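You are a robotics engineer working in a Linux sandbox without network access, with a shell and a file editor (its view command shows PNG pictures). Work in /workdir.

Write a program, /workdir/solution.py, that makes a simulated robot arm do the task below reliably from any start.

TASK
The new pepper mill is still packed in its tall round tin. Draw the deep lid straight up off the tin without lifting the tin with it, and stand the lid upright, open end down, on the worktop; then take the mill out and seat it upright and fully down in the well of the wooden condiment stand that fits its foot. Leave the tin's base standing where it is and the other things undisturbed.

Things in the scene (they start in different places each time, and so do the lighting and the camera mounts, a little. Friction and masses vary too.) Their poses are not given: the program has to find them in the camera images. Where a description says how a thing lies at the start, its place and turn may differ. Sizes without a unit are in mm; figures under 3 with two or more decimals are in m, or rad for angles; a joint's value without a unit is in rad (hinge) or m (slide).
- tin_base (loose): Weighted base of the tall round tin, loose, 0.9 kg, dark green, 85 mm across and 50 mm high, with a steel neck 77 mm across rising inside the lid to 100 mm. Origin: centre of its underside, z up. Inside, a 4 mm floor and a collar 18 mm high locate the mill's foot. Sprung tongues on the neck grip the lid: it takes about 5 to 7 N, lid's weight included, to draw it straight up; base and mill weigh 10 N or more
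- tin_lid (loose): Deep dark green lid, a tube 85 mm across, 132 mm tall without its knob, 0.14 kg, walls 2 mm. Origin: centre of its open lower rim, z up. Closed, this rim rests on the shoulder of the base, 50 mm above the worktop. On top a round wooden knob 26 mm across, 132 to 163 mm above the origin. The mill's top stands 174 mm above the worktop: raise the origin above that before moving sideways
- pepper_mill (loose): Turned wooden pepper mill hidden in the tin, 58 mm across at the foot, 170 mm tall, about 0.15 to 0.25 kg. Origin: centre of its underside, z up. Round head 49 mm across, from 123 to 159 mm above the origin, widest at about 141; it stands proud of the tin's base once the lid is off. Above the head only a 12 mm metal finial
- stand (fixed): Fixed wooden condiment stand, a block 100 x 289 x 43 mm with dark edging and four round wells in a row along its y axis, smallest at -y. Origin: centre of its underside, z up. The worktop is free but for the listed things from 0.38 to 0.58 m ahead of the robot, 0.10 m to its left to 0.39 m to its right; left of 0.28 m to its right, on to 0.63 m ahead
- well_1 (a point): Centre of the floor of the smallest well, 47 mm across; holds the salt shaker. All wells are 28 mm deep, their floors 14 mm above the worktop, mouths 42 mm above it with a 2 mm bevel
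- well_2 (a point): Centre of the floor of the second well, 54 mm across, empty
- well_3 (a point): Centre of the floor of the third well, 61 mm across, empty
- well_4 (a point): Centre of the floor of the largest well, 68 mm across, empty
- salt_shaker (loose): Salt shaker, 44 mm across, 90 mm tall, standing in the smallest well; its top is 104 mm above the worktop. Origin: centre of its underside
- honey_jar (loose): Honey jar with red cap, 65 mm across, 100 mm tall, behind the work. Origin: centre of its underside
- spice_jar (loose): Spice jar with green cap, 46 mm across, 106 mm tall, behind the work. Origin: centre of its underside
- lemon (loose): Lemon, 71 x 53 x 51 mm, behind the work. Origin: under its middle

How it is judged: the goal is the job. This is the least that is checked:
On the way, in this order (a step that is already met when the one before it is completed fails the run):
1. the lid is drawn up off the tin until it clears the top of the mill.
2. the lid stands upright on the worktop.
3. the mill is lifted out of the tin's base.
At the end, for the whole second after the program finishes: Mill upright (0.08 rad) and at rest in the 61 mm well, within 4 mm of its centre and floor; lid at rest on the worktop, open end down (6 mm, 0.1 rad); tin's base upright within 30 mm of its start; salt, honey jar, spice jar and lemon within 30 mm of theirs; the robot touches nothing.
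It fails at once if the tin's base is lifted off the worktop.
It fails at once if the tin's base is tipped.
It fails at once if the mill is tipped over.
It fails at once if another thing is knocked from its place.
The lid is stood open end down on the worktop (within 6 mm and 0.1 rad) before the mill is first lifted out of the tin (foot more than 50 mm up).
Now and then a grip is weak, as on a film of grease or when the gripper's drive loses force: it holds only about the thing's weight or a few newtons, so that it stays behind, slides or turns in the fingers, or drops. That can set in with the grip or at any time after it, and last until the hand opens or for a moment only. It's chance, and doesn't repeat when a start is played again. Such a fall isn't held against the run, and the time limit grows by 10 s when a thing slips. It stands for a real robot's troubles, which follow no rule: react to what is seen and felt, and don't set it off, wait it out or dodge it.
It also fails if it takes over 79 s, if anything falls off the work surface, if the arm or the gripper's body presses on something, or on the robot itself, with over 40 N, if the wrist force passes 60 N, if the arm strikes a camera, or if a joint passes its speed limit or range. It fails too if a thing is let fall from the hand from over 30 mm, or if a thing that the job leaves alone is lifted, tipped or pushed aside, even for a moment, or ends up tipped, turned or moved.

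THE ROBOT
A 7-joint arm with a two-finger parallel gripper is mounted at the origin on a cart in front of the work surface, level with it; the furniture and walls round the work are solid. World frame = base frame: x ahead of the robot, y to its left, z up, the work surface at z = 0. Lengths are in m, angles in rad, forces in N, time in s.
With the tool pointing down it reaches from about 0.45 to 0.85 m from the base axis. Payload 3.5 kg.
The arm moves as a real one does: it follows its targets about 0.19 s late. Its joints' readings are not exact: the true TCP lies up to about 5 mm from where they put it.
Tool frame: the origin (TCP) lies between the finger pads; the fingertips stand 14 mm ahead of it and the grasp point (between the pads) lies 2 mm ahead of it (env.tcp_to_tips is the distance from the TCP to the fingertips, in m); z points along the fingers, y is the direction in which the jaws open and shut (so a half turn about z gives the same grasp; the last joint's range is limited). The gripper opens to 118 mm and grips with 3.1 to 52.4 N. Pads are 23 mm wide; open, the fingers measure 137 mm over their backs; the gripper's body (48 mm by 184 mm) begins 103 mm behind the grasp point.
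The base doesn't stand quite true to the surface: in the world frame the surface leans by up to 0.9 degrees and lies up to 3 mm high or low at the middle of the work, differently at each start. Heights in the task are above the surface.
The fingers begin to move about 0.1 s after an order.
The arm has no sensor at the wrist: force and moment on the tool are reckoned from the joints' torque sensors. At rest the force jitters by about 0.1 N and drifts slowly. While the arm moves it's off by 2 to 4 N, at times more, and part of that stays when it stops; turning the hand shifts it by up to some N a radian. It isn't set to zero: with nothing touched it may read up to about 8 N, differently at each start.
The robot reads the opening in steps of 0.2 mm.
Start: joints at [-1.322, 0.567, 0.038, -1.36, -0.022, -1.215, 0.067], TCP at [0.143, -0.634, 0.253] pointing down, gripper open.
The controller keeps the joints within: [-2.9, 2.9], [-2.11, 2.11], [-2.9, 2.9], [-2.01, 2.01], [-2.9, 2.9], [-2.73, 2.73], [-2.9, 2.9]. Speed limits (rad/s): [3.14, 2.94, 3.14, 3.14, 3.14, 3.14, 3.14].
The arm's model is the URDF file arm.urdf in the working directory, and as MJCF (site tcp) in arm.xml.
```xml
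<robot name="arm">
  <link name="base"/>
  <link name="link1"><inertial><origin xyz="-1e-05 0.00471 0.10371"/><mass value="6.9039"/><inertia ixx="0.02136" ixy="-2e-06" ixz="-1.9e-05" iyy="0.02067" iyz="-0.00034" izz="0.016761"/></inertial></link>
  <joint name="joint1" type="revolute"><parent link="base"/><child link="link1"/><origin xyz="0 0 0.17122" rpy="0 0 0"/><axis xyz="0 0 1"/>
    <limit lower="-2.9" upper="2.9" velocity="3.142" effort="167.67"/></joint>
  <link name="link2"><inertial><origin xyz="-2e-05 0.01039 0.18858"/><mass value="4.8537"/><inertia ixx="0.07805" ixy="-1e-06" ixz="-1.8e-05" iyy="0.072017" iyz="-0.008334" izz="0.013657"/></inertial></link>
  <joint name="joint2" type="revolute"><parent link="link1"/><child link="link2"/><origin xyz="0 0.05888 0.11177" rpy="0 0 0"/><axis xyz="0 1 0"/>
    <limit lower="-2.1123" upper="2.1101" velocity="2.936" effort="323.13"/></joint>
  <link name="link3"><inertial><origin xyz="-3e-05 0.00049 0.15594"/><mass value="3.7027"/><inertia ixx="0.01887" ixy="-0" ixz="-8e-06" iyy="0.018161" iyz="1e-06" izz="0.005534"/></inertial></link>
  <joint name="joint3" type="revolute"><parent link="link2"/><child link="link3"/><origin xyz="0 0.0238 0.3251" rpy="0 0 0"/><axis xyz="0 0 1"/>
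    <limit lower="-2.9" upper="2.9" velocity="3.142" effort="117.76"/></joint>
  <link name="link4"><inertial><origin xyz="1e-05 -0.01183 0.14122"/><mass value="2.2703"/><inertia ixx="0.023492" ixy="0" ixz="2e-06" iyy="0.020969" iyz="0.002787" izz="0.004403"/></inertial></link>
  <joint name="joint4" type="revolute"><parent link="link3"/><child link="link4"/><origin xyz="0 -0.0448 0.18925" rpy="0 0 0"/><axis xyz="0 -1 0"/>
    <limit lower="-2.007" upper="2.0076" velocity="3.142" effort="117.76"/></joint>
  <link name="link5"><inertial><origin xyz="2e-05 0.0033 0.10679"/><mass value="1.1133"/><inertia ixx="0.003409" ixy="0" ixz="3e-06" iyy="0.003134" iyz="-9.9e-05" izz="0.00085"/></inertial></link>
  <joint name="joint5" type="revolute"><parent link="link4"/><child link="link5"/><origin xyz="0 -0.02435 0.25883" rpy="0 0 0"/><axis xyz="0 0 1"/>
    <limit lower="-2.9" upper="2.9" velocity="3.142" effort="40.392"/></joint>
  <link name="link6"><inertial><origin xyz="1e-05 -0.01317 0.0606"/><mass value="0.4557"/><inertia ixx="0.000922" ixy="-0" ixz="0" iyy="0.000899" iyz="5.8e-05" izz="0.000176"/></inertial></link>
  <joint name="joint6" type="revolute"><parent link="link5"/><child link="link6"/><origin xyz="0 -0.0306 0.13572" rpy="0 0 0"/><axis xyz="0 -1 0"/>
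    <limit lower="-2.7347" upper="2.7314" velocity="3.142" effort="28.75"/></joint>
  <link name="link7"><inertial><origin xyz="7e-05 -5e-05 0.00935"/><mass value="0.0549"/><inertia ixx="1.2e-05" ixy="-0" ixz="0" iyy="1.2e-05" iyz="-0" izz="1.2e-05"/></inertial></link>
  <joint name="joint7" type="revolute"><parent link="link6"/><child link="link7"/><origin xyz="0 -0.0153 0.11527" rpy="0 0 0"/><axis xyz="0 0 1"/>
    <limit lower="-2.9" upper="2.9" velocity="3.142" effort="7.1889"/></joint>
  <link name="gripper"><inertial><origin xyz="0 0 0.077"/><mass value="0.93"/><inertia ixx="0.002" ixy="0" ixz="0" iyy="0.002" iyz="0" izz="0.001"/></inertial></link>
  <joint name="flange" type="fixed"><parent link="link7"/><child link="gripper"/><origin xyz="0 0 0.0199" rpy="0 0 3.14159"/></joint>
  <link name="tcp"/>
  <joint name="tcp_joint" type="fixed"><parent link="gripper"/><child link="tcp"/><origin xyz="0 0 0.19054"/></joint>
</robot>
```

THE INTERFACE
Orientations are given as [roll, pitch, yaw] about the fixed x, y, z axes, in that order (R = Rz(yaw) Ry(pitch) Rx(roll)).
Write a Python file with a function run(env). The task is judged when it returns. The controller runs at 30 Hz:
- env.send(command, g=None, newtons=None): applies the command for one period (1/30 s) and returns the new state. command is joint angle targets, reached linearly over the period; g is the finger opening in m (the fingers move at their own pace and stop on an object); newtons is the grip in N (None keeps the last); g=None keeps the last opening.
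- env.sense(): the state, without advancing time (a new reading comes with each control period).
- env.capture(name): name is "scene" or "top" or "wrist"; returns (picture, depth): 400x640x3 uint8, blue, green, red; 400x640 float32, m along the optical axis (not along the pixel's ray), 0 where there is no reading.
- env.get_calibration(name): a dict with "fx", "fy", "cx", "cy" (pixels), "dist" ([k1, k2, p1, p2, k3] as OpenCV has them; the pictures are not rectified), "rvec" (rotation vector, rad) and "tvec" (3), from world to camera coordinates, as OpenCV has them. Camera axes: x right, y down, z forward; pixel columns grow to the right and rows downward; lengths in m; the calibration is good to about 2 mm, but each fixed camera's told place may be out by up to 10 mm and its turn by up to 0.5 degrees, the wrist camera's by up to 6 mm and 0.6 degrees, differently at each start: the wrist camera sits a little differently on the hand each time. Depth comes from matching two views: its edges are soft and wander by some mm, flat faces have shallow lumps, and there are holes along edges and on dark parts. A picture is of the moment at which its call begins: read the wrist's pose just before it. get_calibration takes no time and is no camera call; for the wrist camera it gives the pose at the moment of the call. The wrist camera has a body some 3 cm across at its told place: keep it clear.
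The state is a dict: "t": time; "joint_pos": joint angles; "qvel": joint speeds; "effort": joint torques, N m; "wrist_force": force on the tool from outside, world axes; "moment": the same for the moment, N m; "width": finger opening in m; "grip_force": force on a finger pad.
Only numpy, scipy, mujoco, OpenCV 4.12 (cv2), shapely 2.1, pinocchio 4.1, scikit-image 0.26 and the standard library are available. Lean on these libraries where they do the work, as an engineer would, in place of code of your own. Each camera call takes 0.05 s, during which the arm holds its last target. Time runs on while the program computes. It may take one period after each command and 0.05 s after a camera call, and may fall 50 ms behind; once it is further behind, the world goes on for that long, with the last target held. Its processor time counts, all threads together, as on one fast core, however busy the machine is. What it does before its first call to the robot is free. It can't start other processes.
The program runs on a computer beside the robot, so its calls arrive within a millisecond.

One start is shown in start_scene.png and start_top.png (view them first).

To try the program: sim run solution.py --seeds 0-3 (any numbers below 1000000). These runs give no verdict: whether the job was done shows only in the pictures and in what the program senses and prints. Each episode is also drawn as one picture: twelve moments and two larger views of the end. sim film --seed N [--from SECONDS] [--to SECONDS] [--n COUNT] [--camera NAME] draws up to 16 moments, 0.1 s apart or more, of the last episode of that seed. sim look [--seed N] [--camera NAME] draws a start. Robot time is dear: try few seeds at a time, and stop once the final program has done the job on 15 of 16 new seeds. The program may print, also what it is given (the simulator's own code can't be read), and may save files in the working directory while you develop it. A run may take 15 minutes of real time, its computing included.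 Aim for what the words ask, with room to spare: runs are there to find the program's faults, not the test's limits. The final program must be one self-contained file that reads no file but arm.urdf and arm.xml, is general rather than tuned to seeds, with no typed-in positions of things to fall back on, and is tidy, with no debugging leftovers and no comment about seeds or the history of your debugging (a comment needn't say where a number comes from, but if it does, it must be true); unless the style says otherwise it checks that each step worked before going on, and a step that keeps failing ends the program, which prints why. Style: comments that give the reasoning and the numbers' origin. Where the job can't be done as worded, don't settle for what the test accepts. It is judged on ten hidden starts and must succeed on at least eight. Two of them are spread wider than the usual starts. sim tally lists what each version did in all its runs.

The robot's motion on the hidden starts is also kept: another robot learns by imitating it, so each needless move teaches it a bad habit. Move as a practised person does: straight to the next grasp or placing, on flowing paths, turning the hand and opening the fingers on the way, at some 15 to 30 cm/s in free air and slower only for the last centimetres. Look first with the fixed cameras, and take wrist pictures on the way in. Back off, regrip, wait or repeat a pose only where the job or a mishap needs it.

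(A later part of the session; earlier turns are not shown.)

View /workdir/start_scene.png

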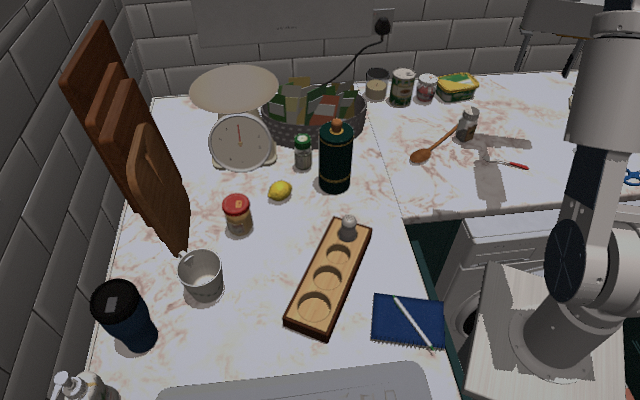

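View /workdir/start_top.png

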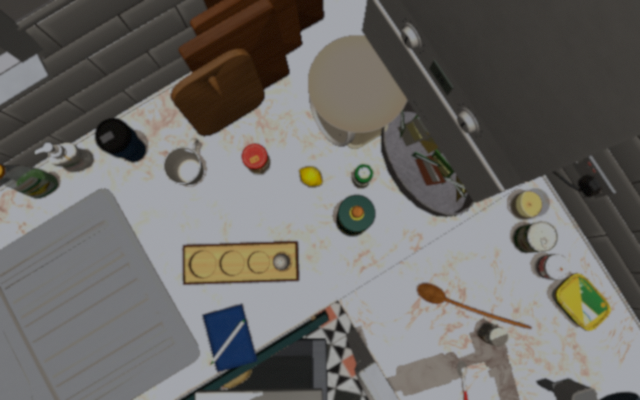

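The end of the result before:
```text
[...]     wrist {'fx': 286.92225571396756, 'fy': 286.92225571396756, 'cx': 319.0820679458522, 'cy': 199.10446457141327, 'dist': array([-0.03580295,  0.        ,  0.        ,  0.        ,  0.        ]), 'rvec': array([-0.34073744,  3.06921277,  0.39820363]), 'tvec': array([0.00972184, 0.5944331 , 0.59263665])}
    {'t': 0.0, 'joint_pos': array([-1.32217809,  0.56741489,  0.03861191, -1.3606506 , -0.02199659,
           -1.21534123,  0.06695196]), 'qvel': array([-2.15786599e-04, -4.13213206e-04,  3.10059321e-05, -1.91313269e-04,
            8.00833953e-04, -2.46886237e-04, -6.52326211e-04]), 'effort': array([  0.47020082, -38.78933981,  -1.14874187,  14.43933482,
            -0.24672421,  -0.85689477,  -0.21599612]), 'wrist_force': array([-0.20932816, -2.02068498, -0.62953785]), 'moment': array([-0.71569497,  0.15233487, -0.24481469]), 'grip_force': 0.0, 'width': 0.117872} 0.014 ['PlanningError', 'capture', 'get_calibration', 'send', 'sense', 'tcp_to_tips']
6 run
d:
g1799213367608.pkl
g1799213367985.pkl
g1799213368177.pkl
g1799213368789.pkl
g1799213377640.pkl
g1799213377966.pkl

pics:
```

```bash
cd /workdir; cat > v.py <<'E'
import numpy as np,pickle,glob,cv2,mujoco
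np.set_printoptions(precision=4,suppress=True)
def cloud(c,d):
    K=np.array([[c['fx'],0,c['cx']],[0,c['fy'],c['cy']],[0,0,1]])
    u,v=np.meshgrid(np.arange(640.),np.arange(400.))
    n=cv2.undistortPoints(np.stack([u,v],-1).reshape(-1,1,2),K,c['dist']).reshape(400,640,2)
    P=np.dstack([n*d[...,None],d]);R=cv2.Rodrigues(c['rvec'])[0]
    return (P-c['tvec'])@R
def hm(P,d,im,res=.002):
    ok=(d>0)&(P[...,2]<.6);p=P[ok];c=im[ok];o=np.argsort(p[:,2]);p=p[o];c=c[o]
    i=((1.0-p[:,0])/res).astype(int);j=((.4-p[:,1])/res).astype(int)
    H=np.zeros((450,600,3),np.uint8);C=H.copy();k=(i>=0)&(i<449)&(j>=0)&(j<599)
    col=cv2.applyColorMap(np.clip((p[:,2]+.02)/.27*255,0,255).astype(np.uint8)[:,None],cv2.COLORMAP_TURBO)[:,0]
    for a in(0,1):
      for b in(0,1):
        H[i[k]+a,j[k]+b]=col[k];C[i[k]+a,j[k]+b]=c[k]
    return H,C
if __name__=='__main__':
  rows=[];rows2=[]
  for f in sorted(glob.glob('d/g*.pkl')):
    D=pickle.load(open(f,'rb'))
    rows.append(np.hstack([D[n][1] for n in('scene','top','wrist')]))
    r=[]
    for n in('top','scene'):
        c,im,d=D[n];r+=hm(cloud(c,d),d,im)
    rows2.append(np.hstack(r[:3]))
  cv2.imwrite('a.png',np.vstack(rows[:3]));cv2.imwrite('a2.png',np.vstack(rows[3:]));cv2.imwrite('b.png',np.vstack(rows2[:3]))
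  m=mujoco.MjModel.from_xml_path('arm.xml');dd=mujoco.MjData(m);dd.qpos[:]=D['s']['joint_pos'];mujoco.mj_forward(m,dd)
  p=dd.site_xpos[0];R=dd.site_xmat[0].reshape(3,3);print(p,R)
  for n in('scene','top','wrist'):
    c=D[n][0];Rc=cv2.Rodrigues(c['rvec'])[0];pc=-Rc.T@c['tvec'];print(n,pc,Rc[2])
  print(R.T@(pc-p),R.T@Rc.T)
E
python v.py
```

View /workdir/a.png

View /workdir/a2.png

View /workdir/b.png

```text
[ 0.143  -0.6338  0.2518] [[ 0.2201 -0.9755 -0.0003]
 [-0.9755 -0.2201  0.0013]
 [-0.0013 -0.     -1.    ]]
scene [0.3222 0.5171 0.8157] [ 0.2797 -0.6339 -0.721 ]
top [ 0.4593 -0.1376  1.3578] [ 0.1234 -0.0113 -0.9923]
wrist [ 0.1685 -0.7062  0.4214] [-0.0555  0.249  -0.9669]
[ 0.076  -0.009  -0.1697] [[-0.0008 -0.9672 -0.2538]
 [ 1.     -0.0007 -0.0006]
 [ 0.0004 -0.2538  0.9672]]
```

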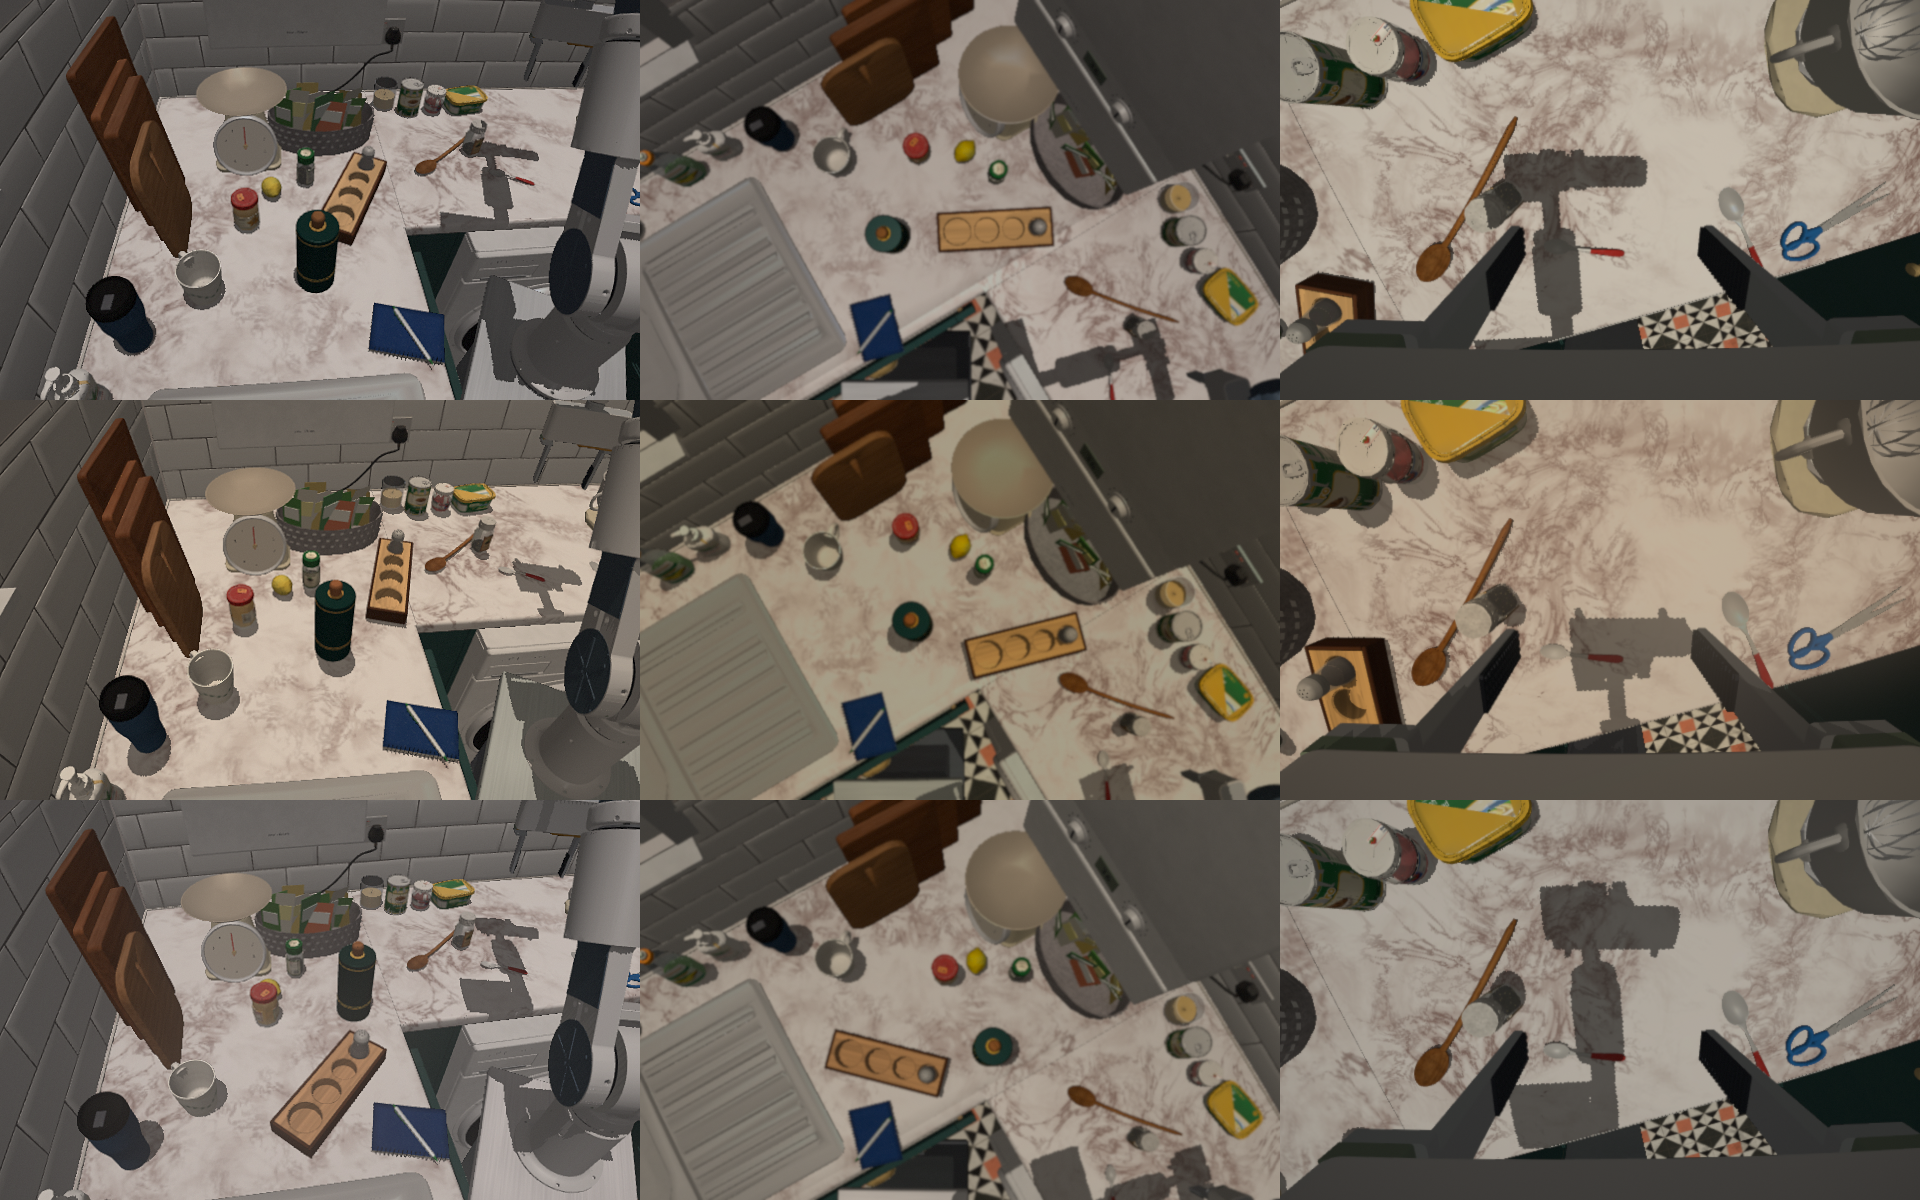

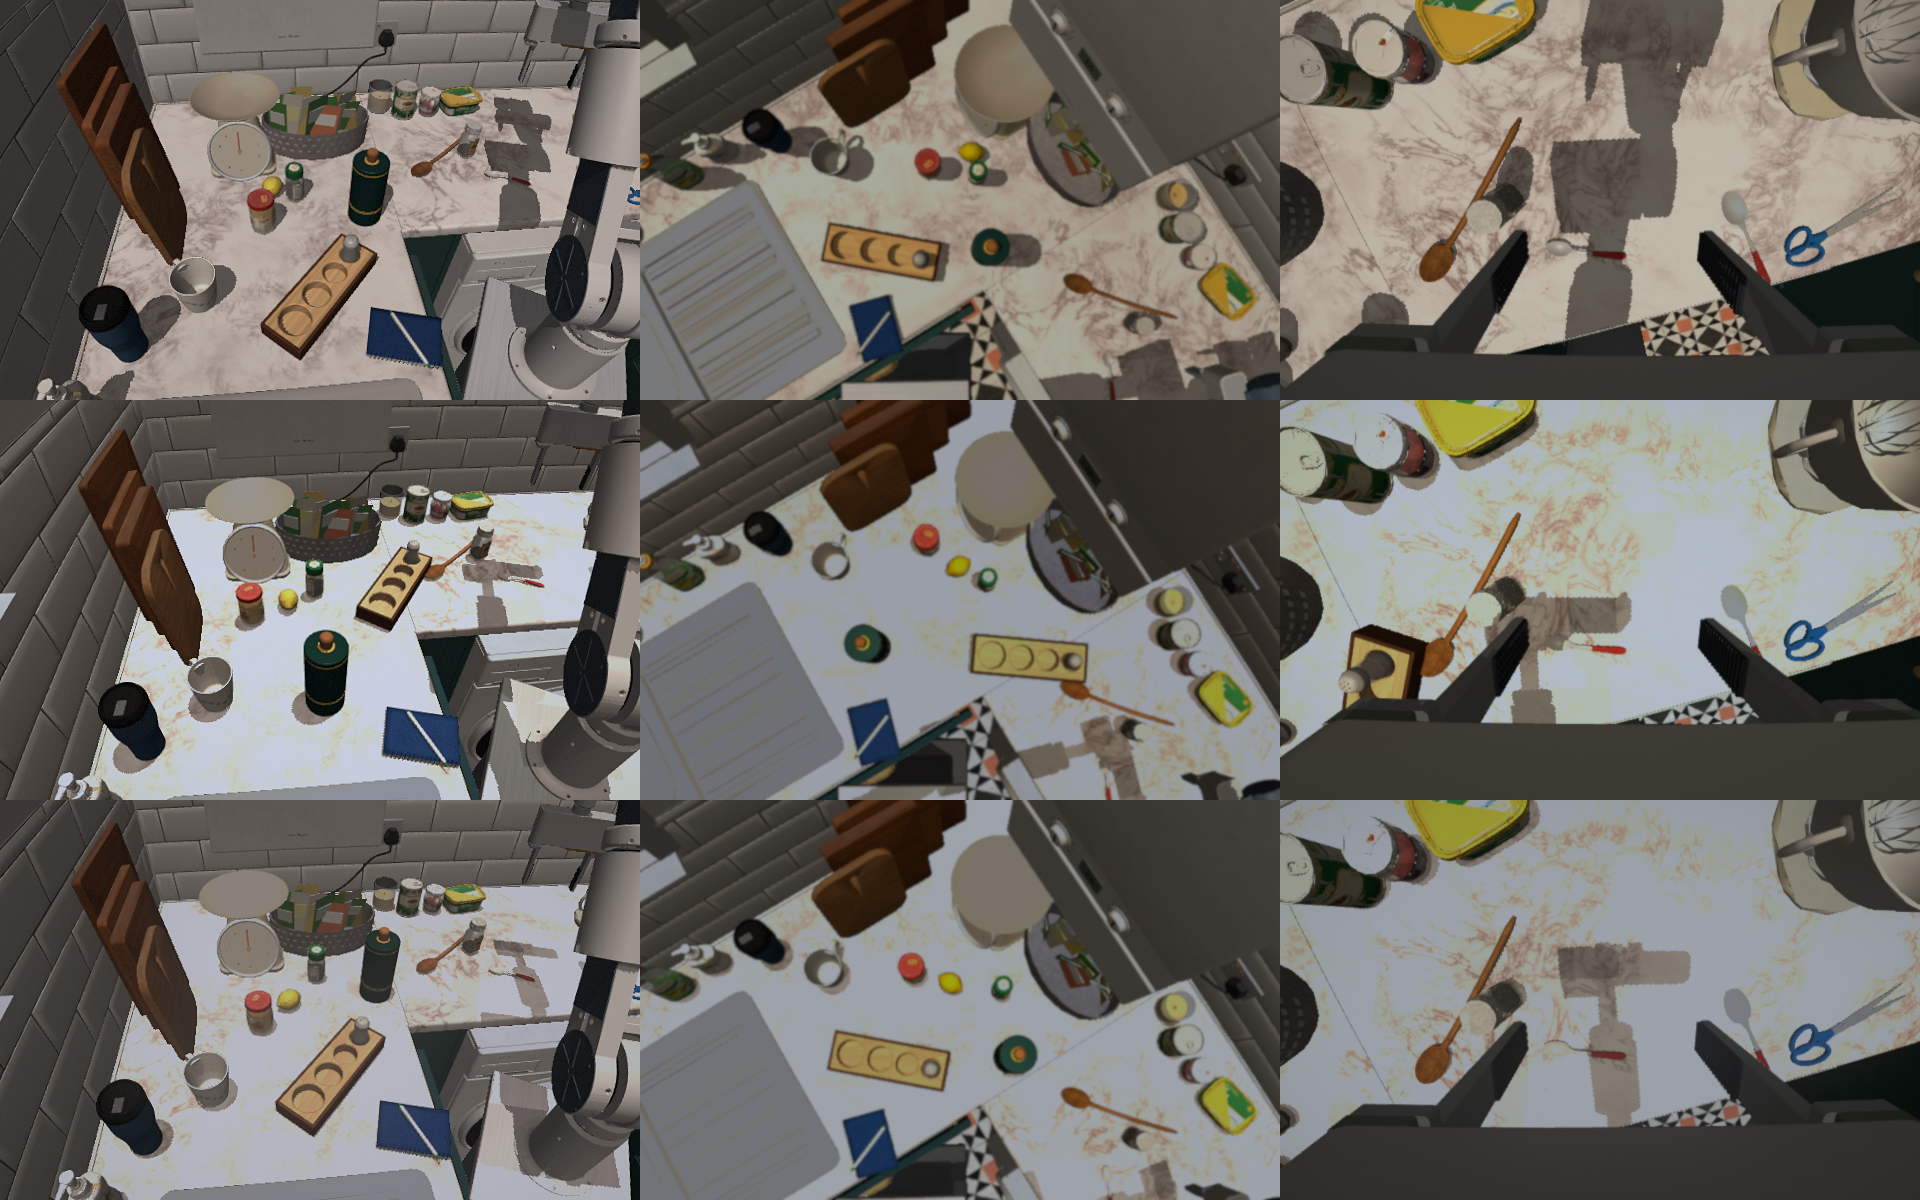

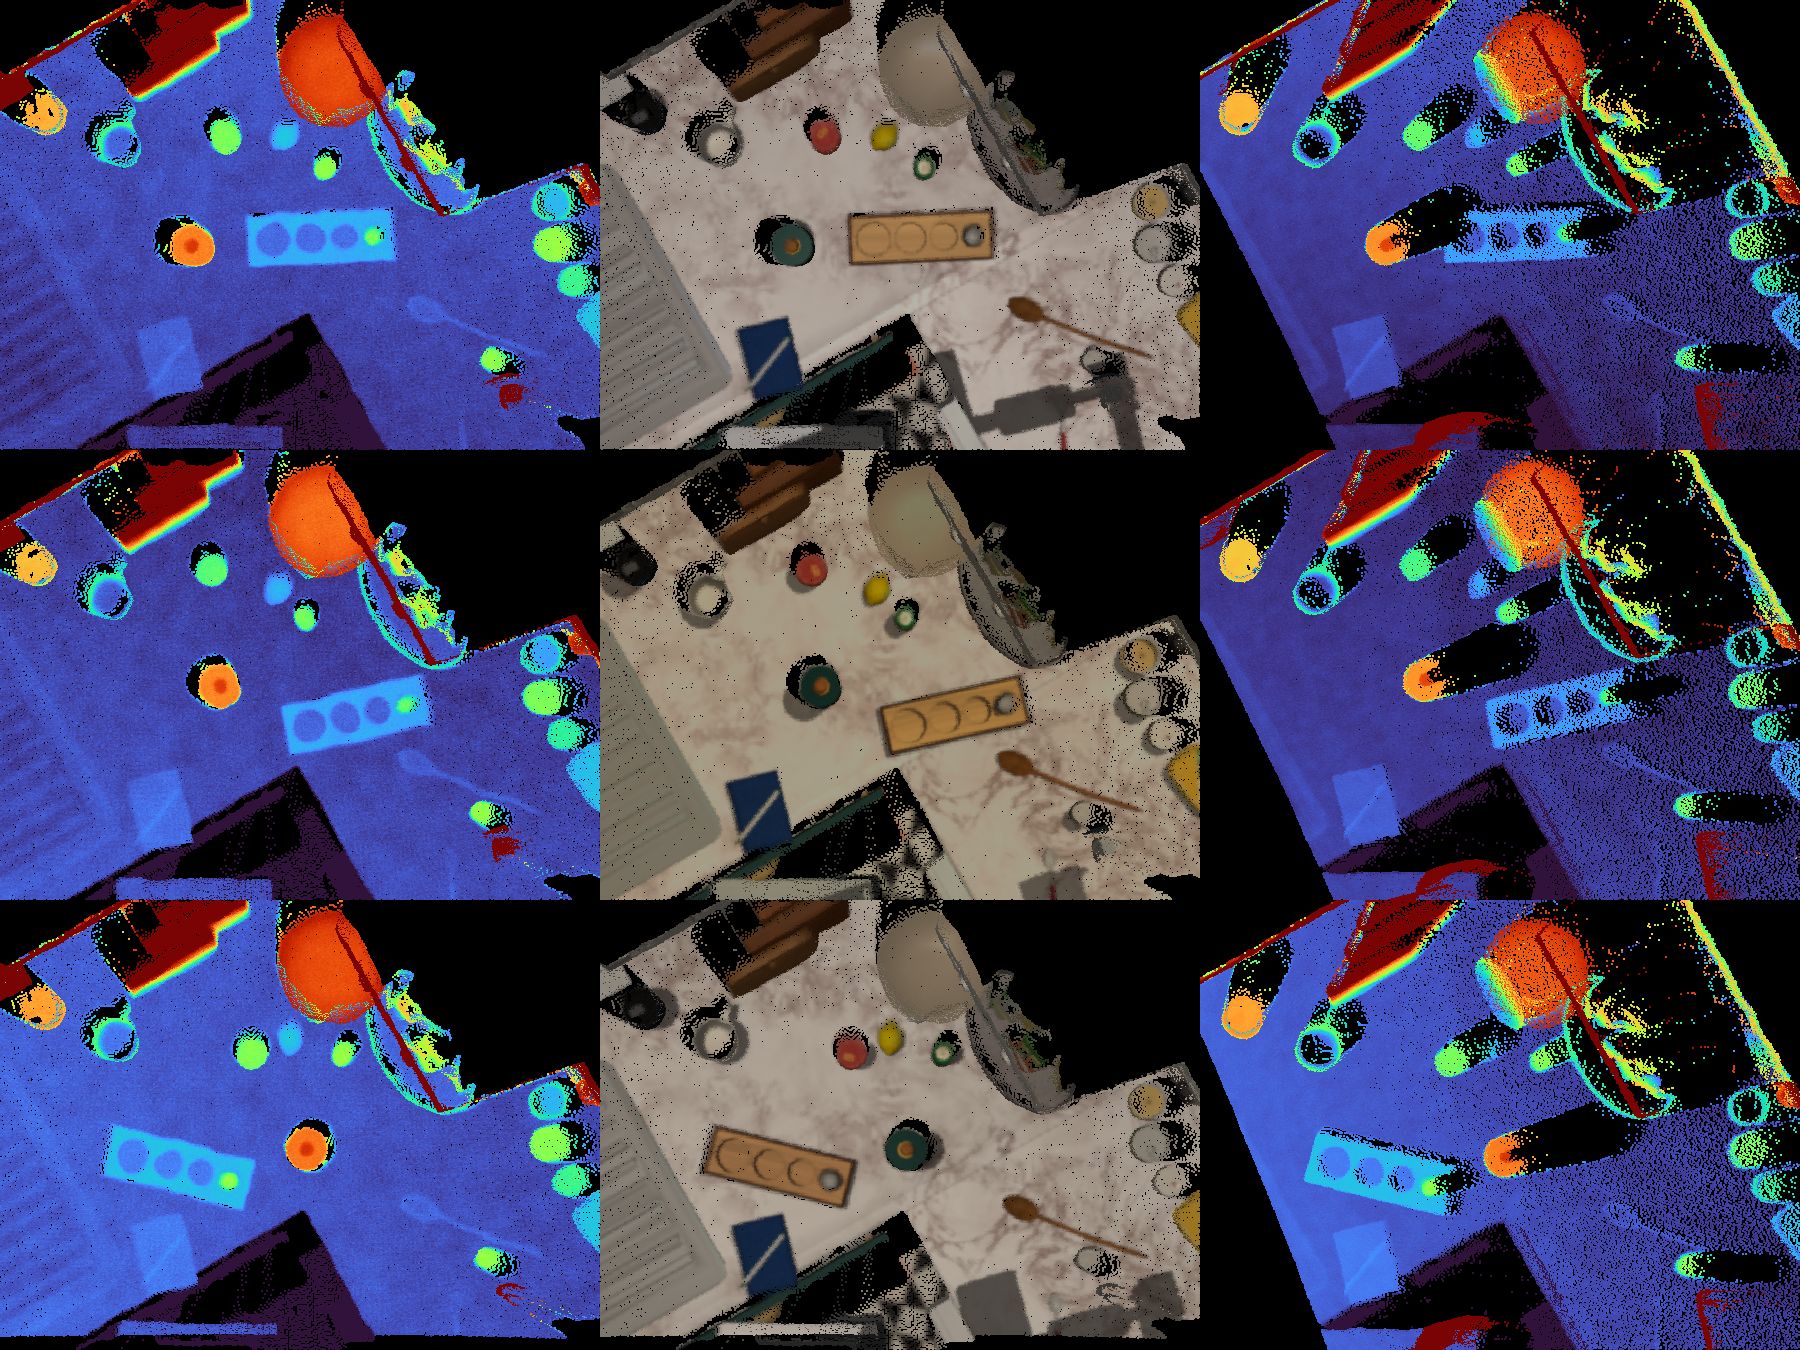

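```bash
cd /workdir; cat > v2.py <<'E'
from v import *
D=pickle.load(open(sorted(glob.glob('d/g*.pkl'))[0],'rb'))
H=np.zeros((500,600,3),np.uint8)
Z=np.full((500,600),9.)
for n in('top','scene','wrist'):
    c,im,d=D[n];P=cloud(c,d)[d>0];P=P[P[:,2]>.22]
    i=((1.2-P[:,0])/.003).astype(int);j=((.8-P[:,1])/.003).astype(int);k=(i>=0)&(i<500)&(j>=0)&(j<600)
    np.minimum.at(Z,(i[k],j[k]),P[k,2])
H=cv2.applyColorMap(np.clip((Z-.2)/.8*255,0,255).astype(np.uint8),cv2.COLORMAP_TURBO);H[Z>8]=0
for x in np.arange(-.2,1.2,.2):
    i=int((1.2-x)/.003);H[i]=80;cv2.putText(H,'%.1f'%x,(0,i),0,.4,(255,255,255))
for y in np.arange(-.8,.8,.2):
    j=int((.8-y)/.003);H[:,j]=80;cv2.putText(H,'%.1f'%y,(j,10),0,.4,(255,255,255))
for k,z in enumerate(np.arange(.2,1.01,.1)):
    cv2.putText(H,'z%.1f'%z,(40,300+k*20),0,.5,cv2.applyColorMap(np.uint8([[min(255,(z-.2)/.8*255)]]),cv2.COLORMAP_TURBO)[0,0].tolist(),2)
cv2.imwrite('a.png',cv2.resize(H,None,fx=2,fy=2,interpolation=0))
r=[]
for f in sorted(glob.glob('d/g*.pkl'))[:2]:
    c,im,d=pickle.load(open(f,'rb'))['wrist']
    e=cv2.applyColorMap(np.clip((d-.05)/.2*255,0,255).astype(np.uint8),cv2.COLORMAP_TURBO);e[d==0]=0
    r.append(np.hstack([cv2.convertScaleAbs(im,alpha=2),e]))
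cv2.imwrite('b.png',cv2.resize(np.vstack(r),None,fx=1.5,fy=1.5))
E
python v2.py
```

View /workdir/a.png

View /workdir/b.png

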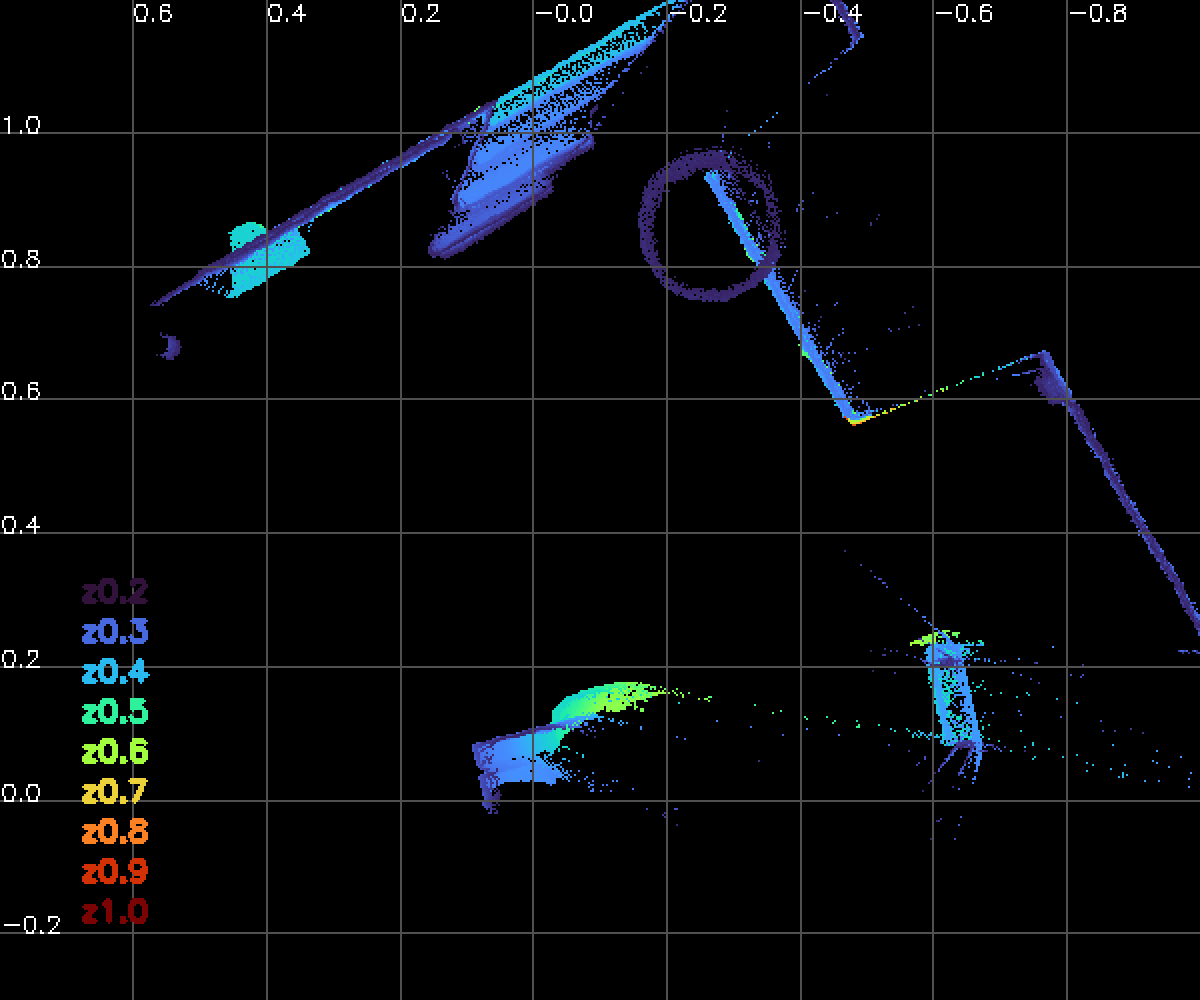

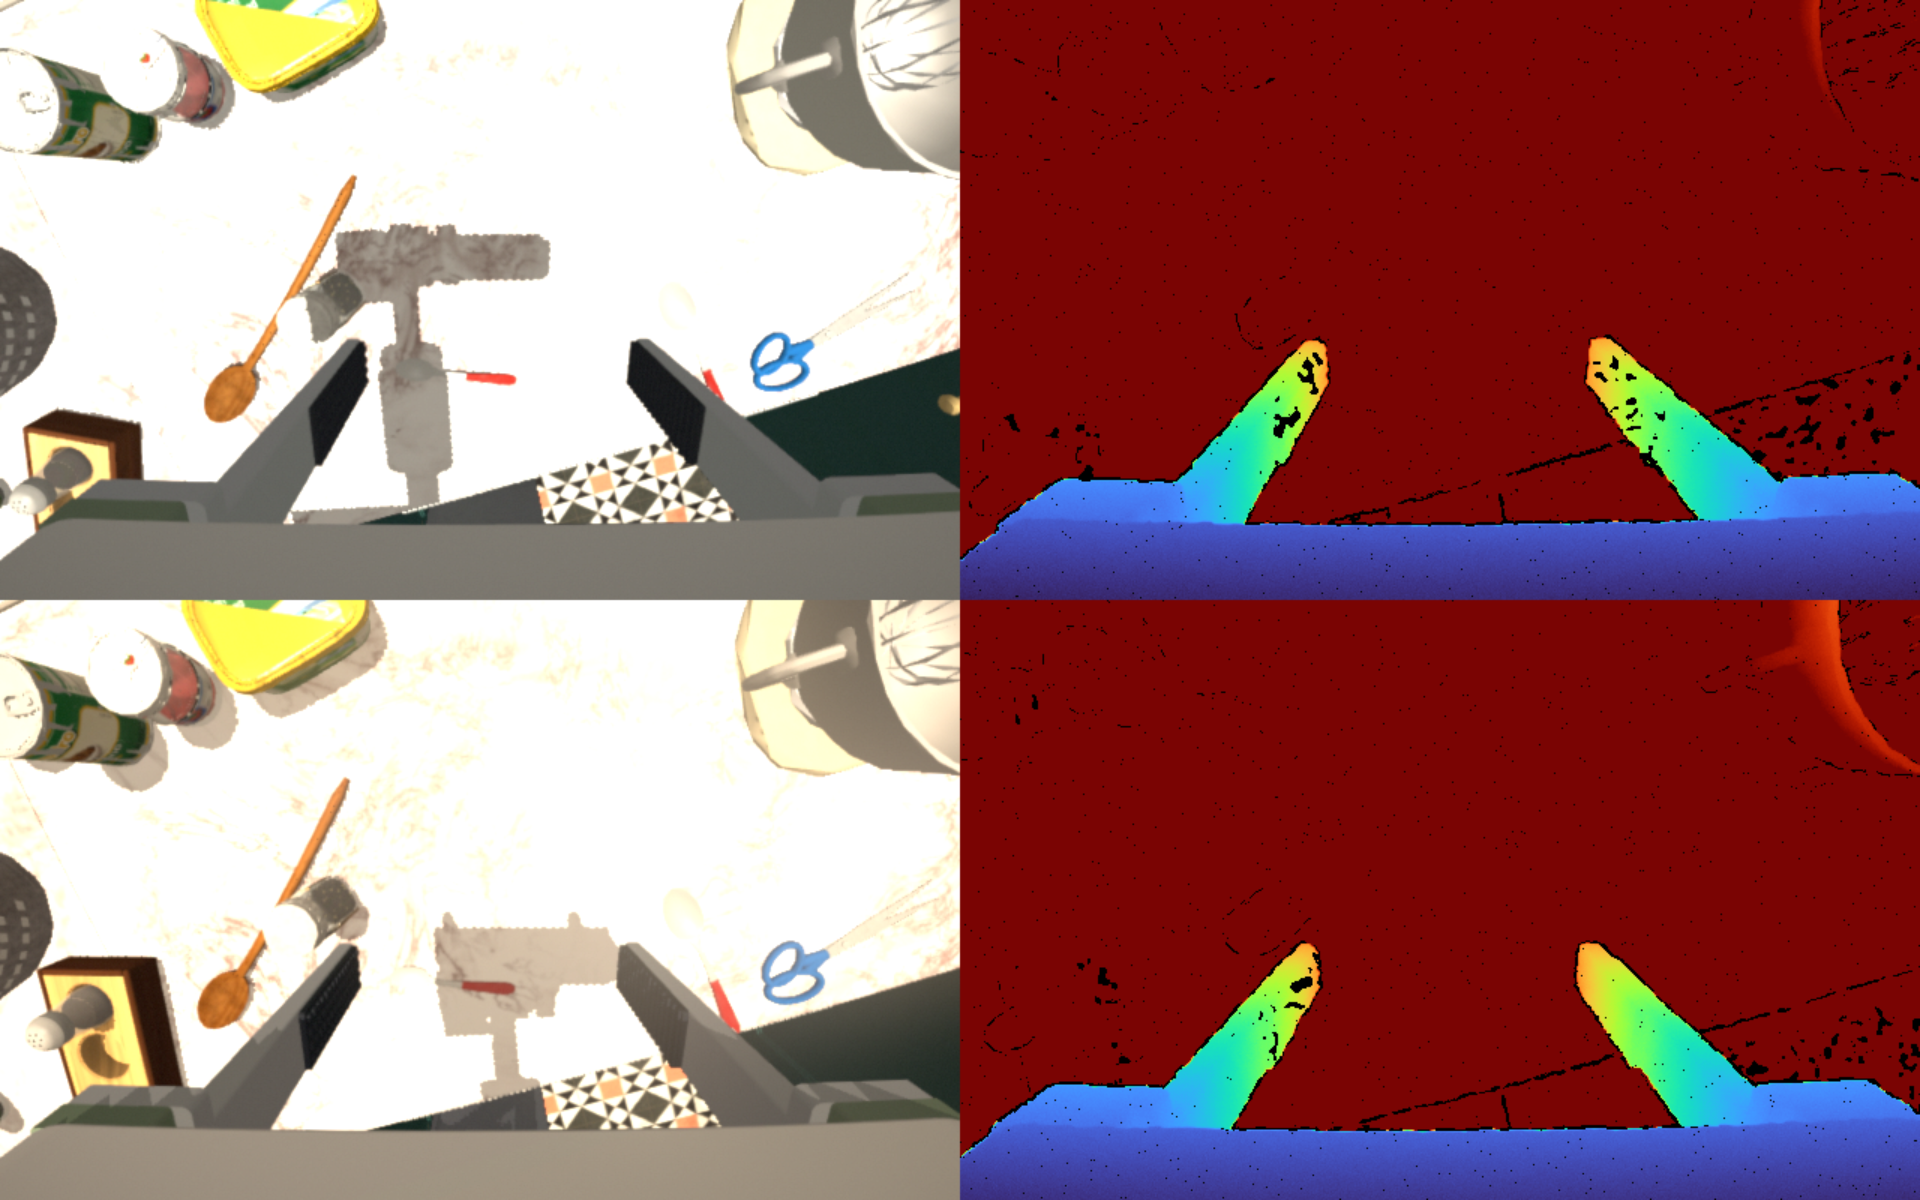

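```bash
cd /workdir; cat > v3.py <<'E'
from v import *
m=mujoco.MjModel.from_xml_path('arm.xml');dd=mujoco.MjData(m)
rows=[]
for f in sorted(glob.glob('d/g*.pkl')):
    D=pickle.load(open(f,'rb'));dd.qpos[:]=D['s']['joint_pos'];mujoco.mj_forward(m,dd)
    p=dd.site_xpos[0];R=dd.site_xmat[0].reshape(3,3)
    c,im,d=D['wrist'];k=(d>0)&(d<.25);P=(cloud(c,d)[k]-p)@R;P*=1000
    k=P[:,2]<40;P=P[k]
    I=np.full((3,500,700,3),255,np.uint8)
    def pl(I,a,b,col):
        i=(250-b*3).astype(int);j=(350+a*3).astype(int);k=(i>=0)&(i<500)&(j>=0)&(j<700);I[i[k],j[k]]=col[k]
        for g in range(-100,101,20):
            I[:,350+g*3]=150
            if abs(g)<=80:I[250+g*3]=150
    col=cv2.applyColorMap(np.clip((P[:,2]+130)/150*255,0,255).astype(np.uint8)[:,None],cv2.COLORMAP_TURBO)[:,0]
    pl(I[0],P[:,1],P[:,0],col);pl(I[1],P[:,1],-P[:,2]-60,col);pl(I[2],P[:,0],-P[:,2]-60,col)
    rows.append(np.hstack(I))
    out=[]
    for z0,z1 in((-75,-55),(-55,-40),(-30,-10),(-10,5)):
        for s in(-1,1):
            Q=P[(P[:,2]>z0)&(P[:,2]<z1)&(P[:,1]*s>0)]
            out.append(np.median(Q[Q[:,0]<np.percentile(Q[:,0],50),1]))
    print(np.round(out,1))
cv2.imwrite('a.png',np.vstack(rows[:3]))
E
python v3.py
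```

View /workdir/a.png

```text
[-61.8  61.7 -60.5  60.  -59.5  58.7 -59.7  58.7]
[-66.1  57.4 -65.4  56.  -63.9  54.5 -64.   54.4]
[-59.9  63.6 -58.6  62.1 -57.9  60.2 -57.9  60.1]
[-61.4  62.  -61.   61.3 -58.6  59.4 -58.6  59.7]
[-60.6  62.6 -60.2  62.2 -58.   60.  -58.2  59.7]
[-62.1  61.6 -61.7  61.4 -59.7  58.7 -59.6  58.7]
```

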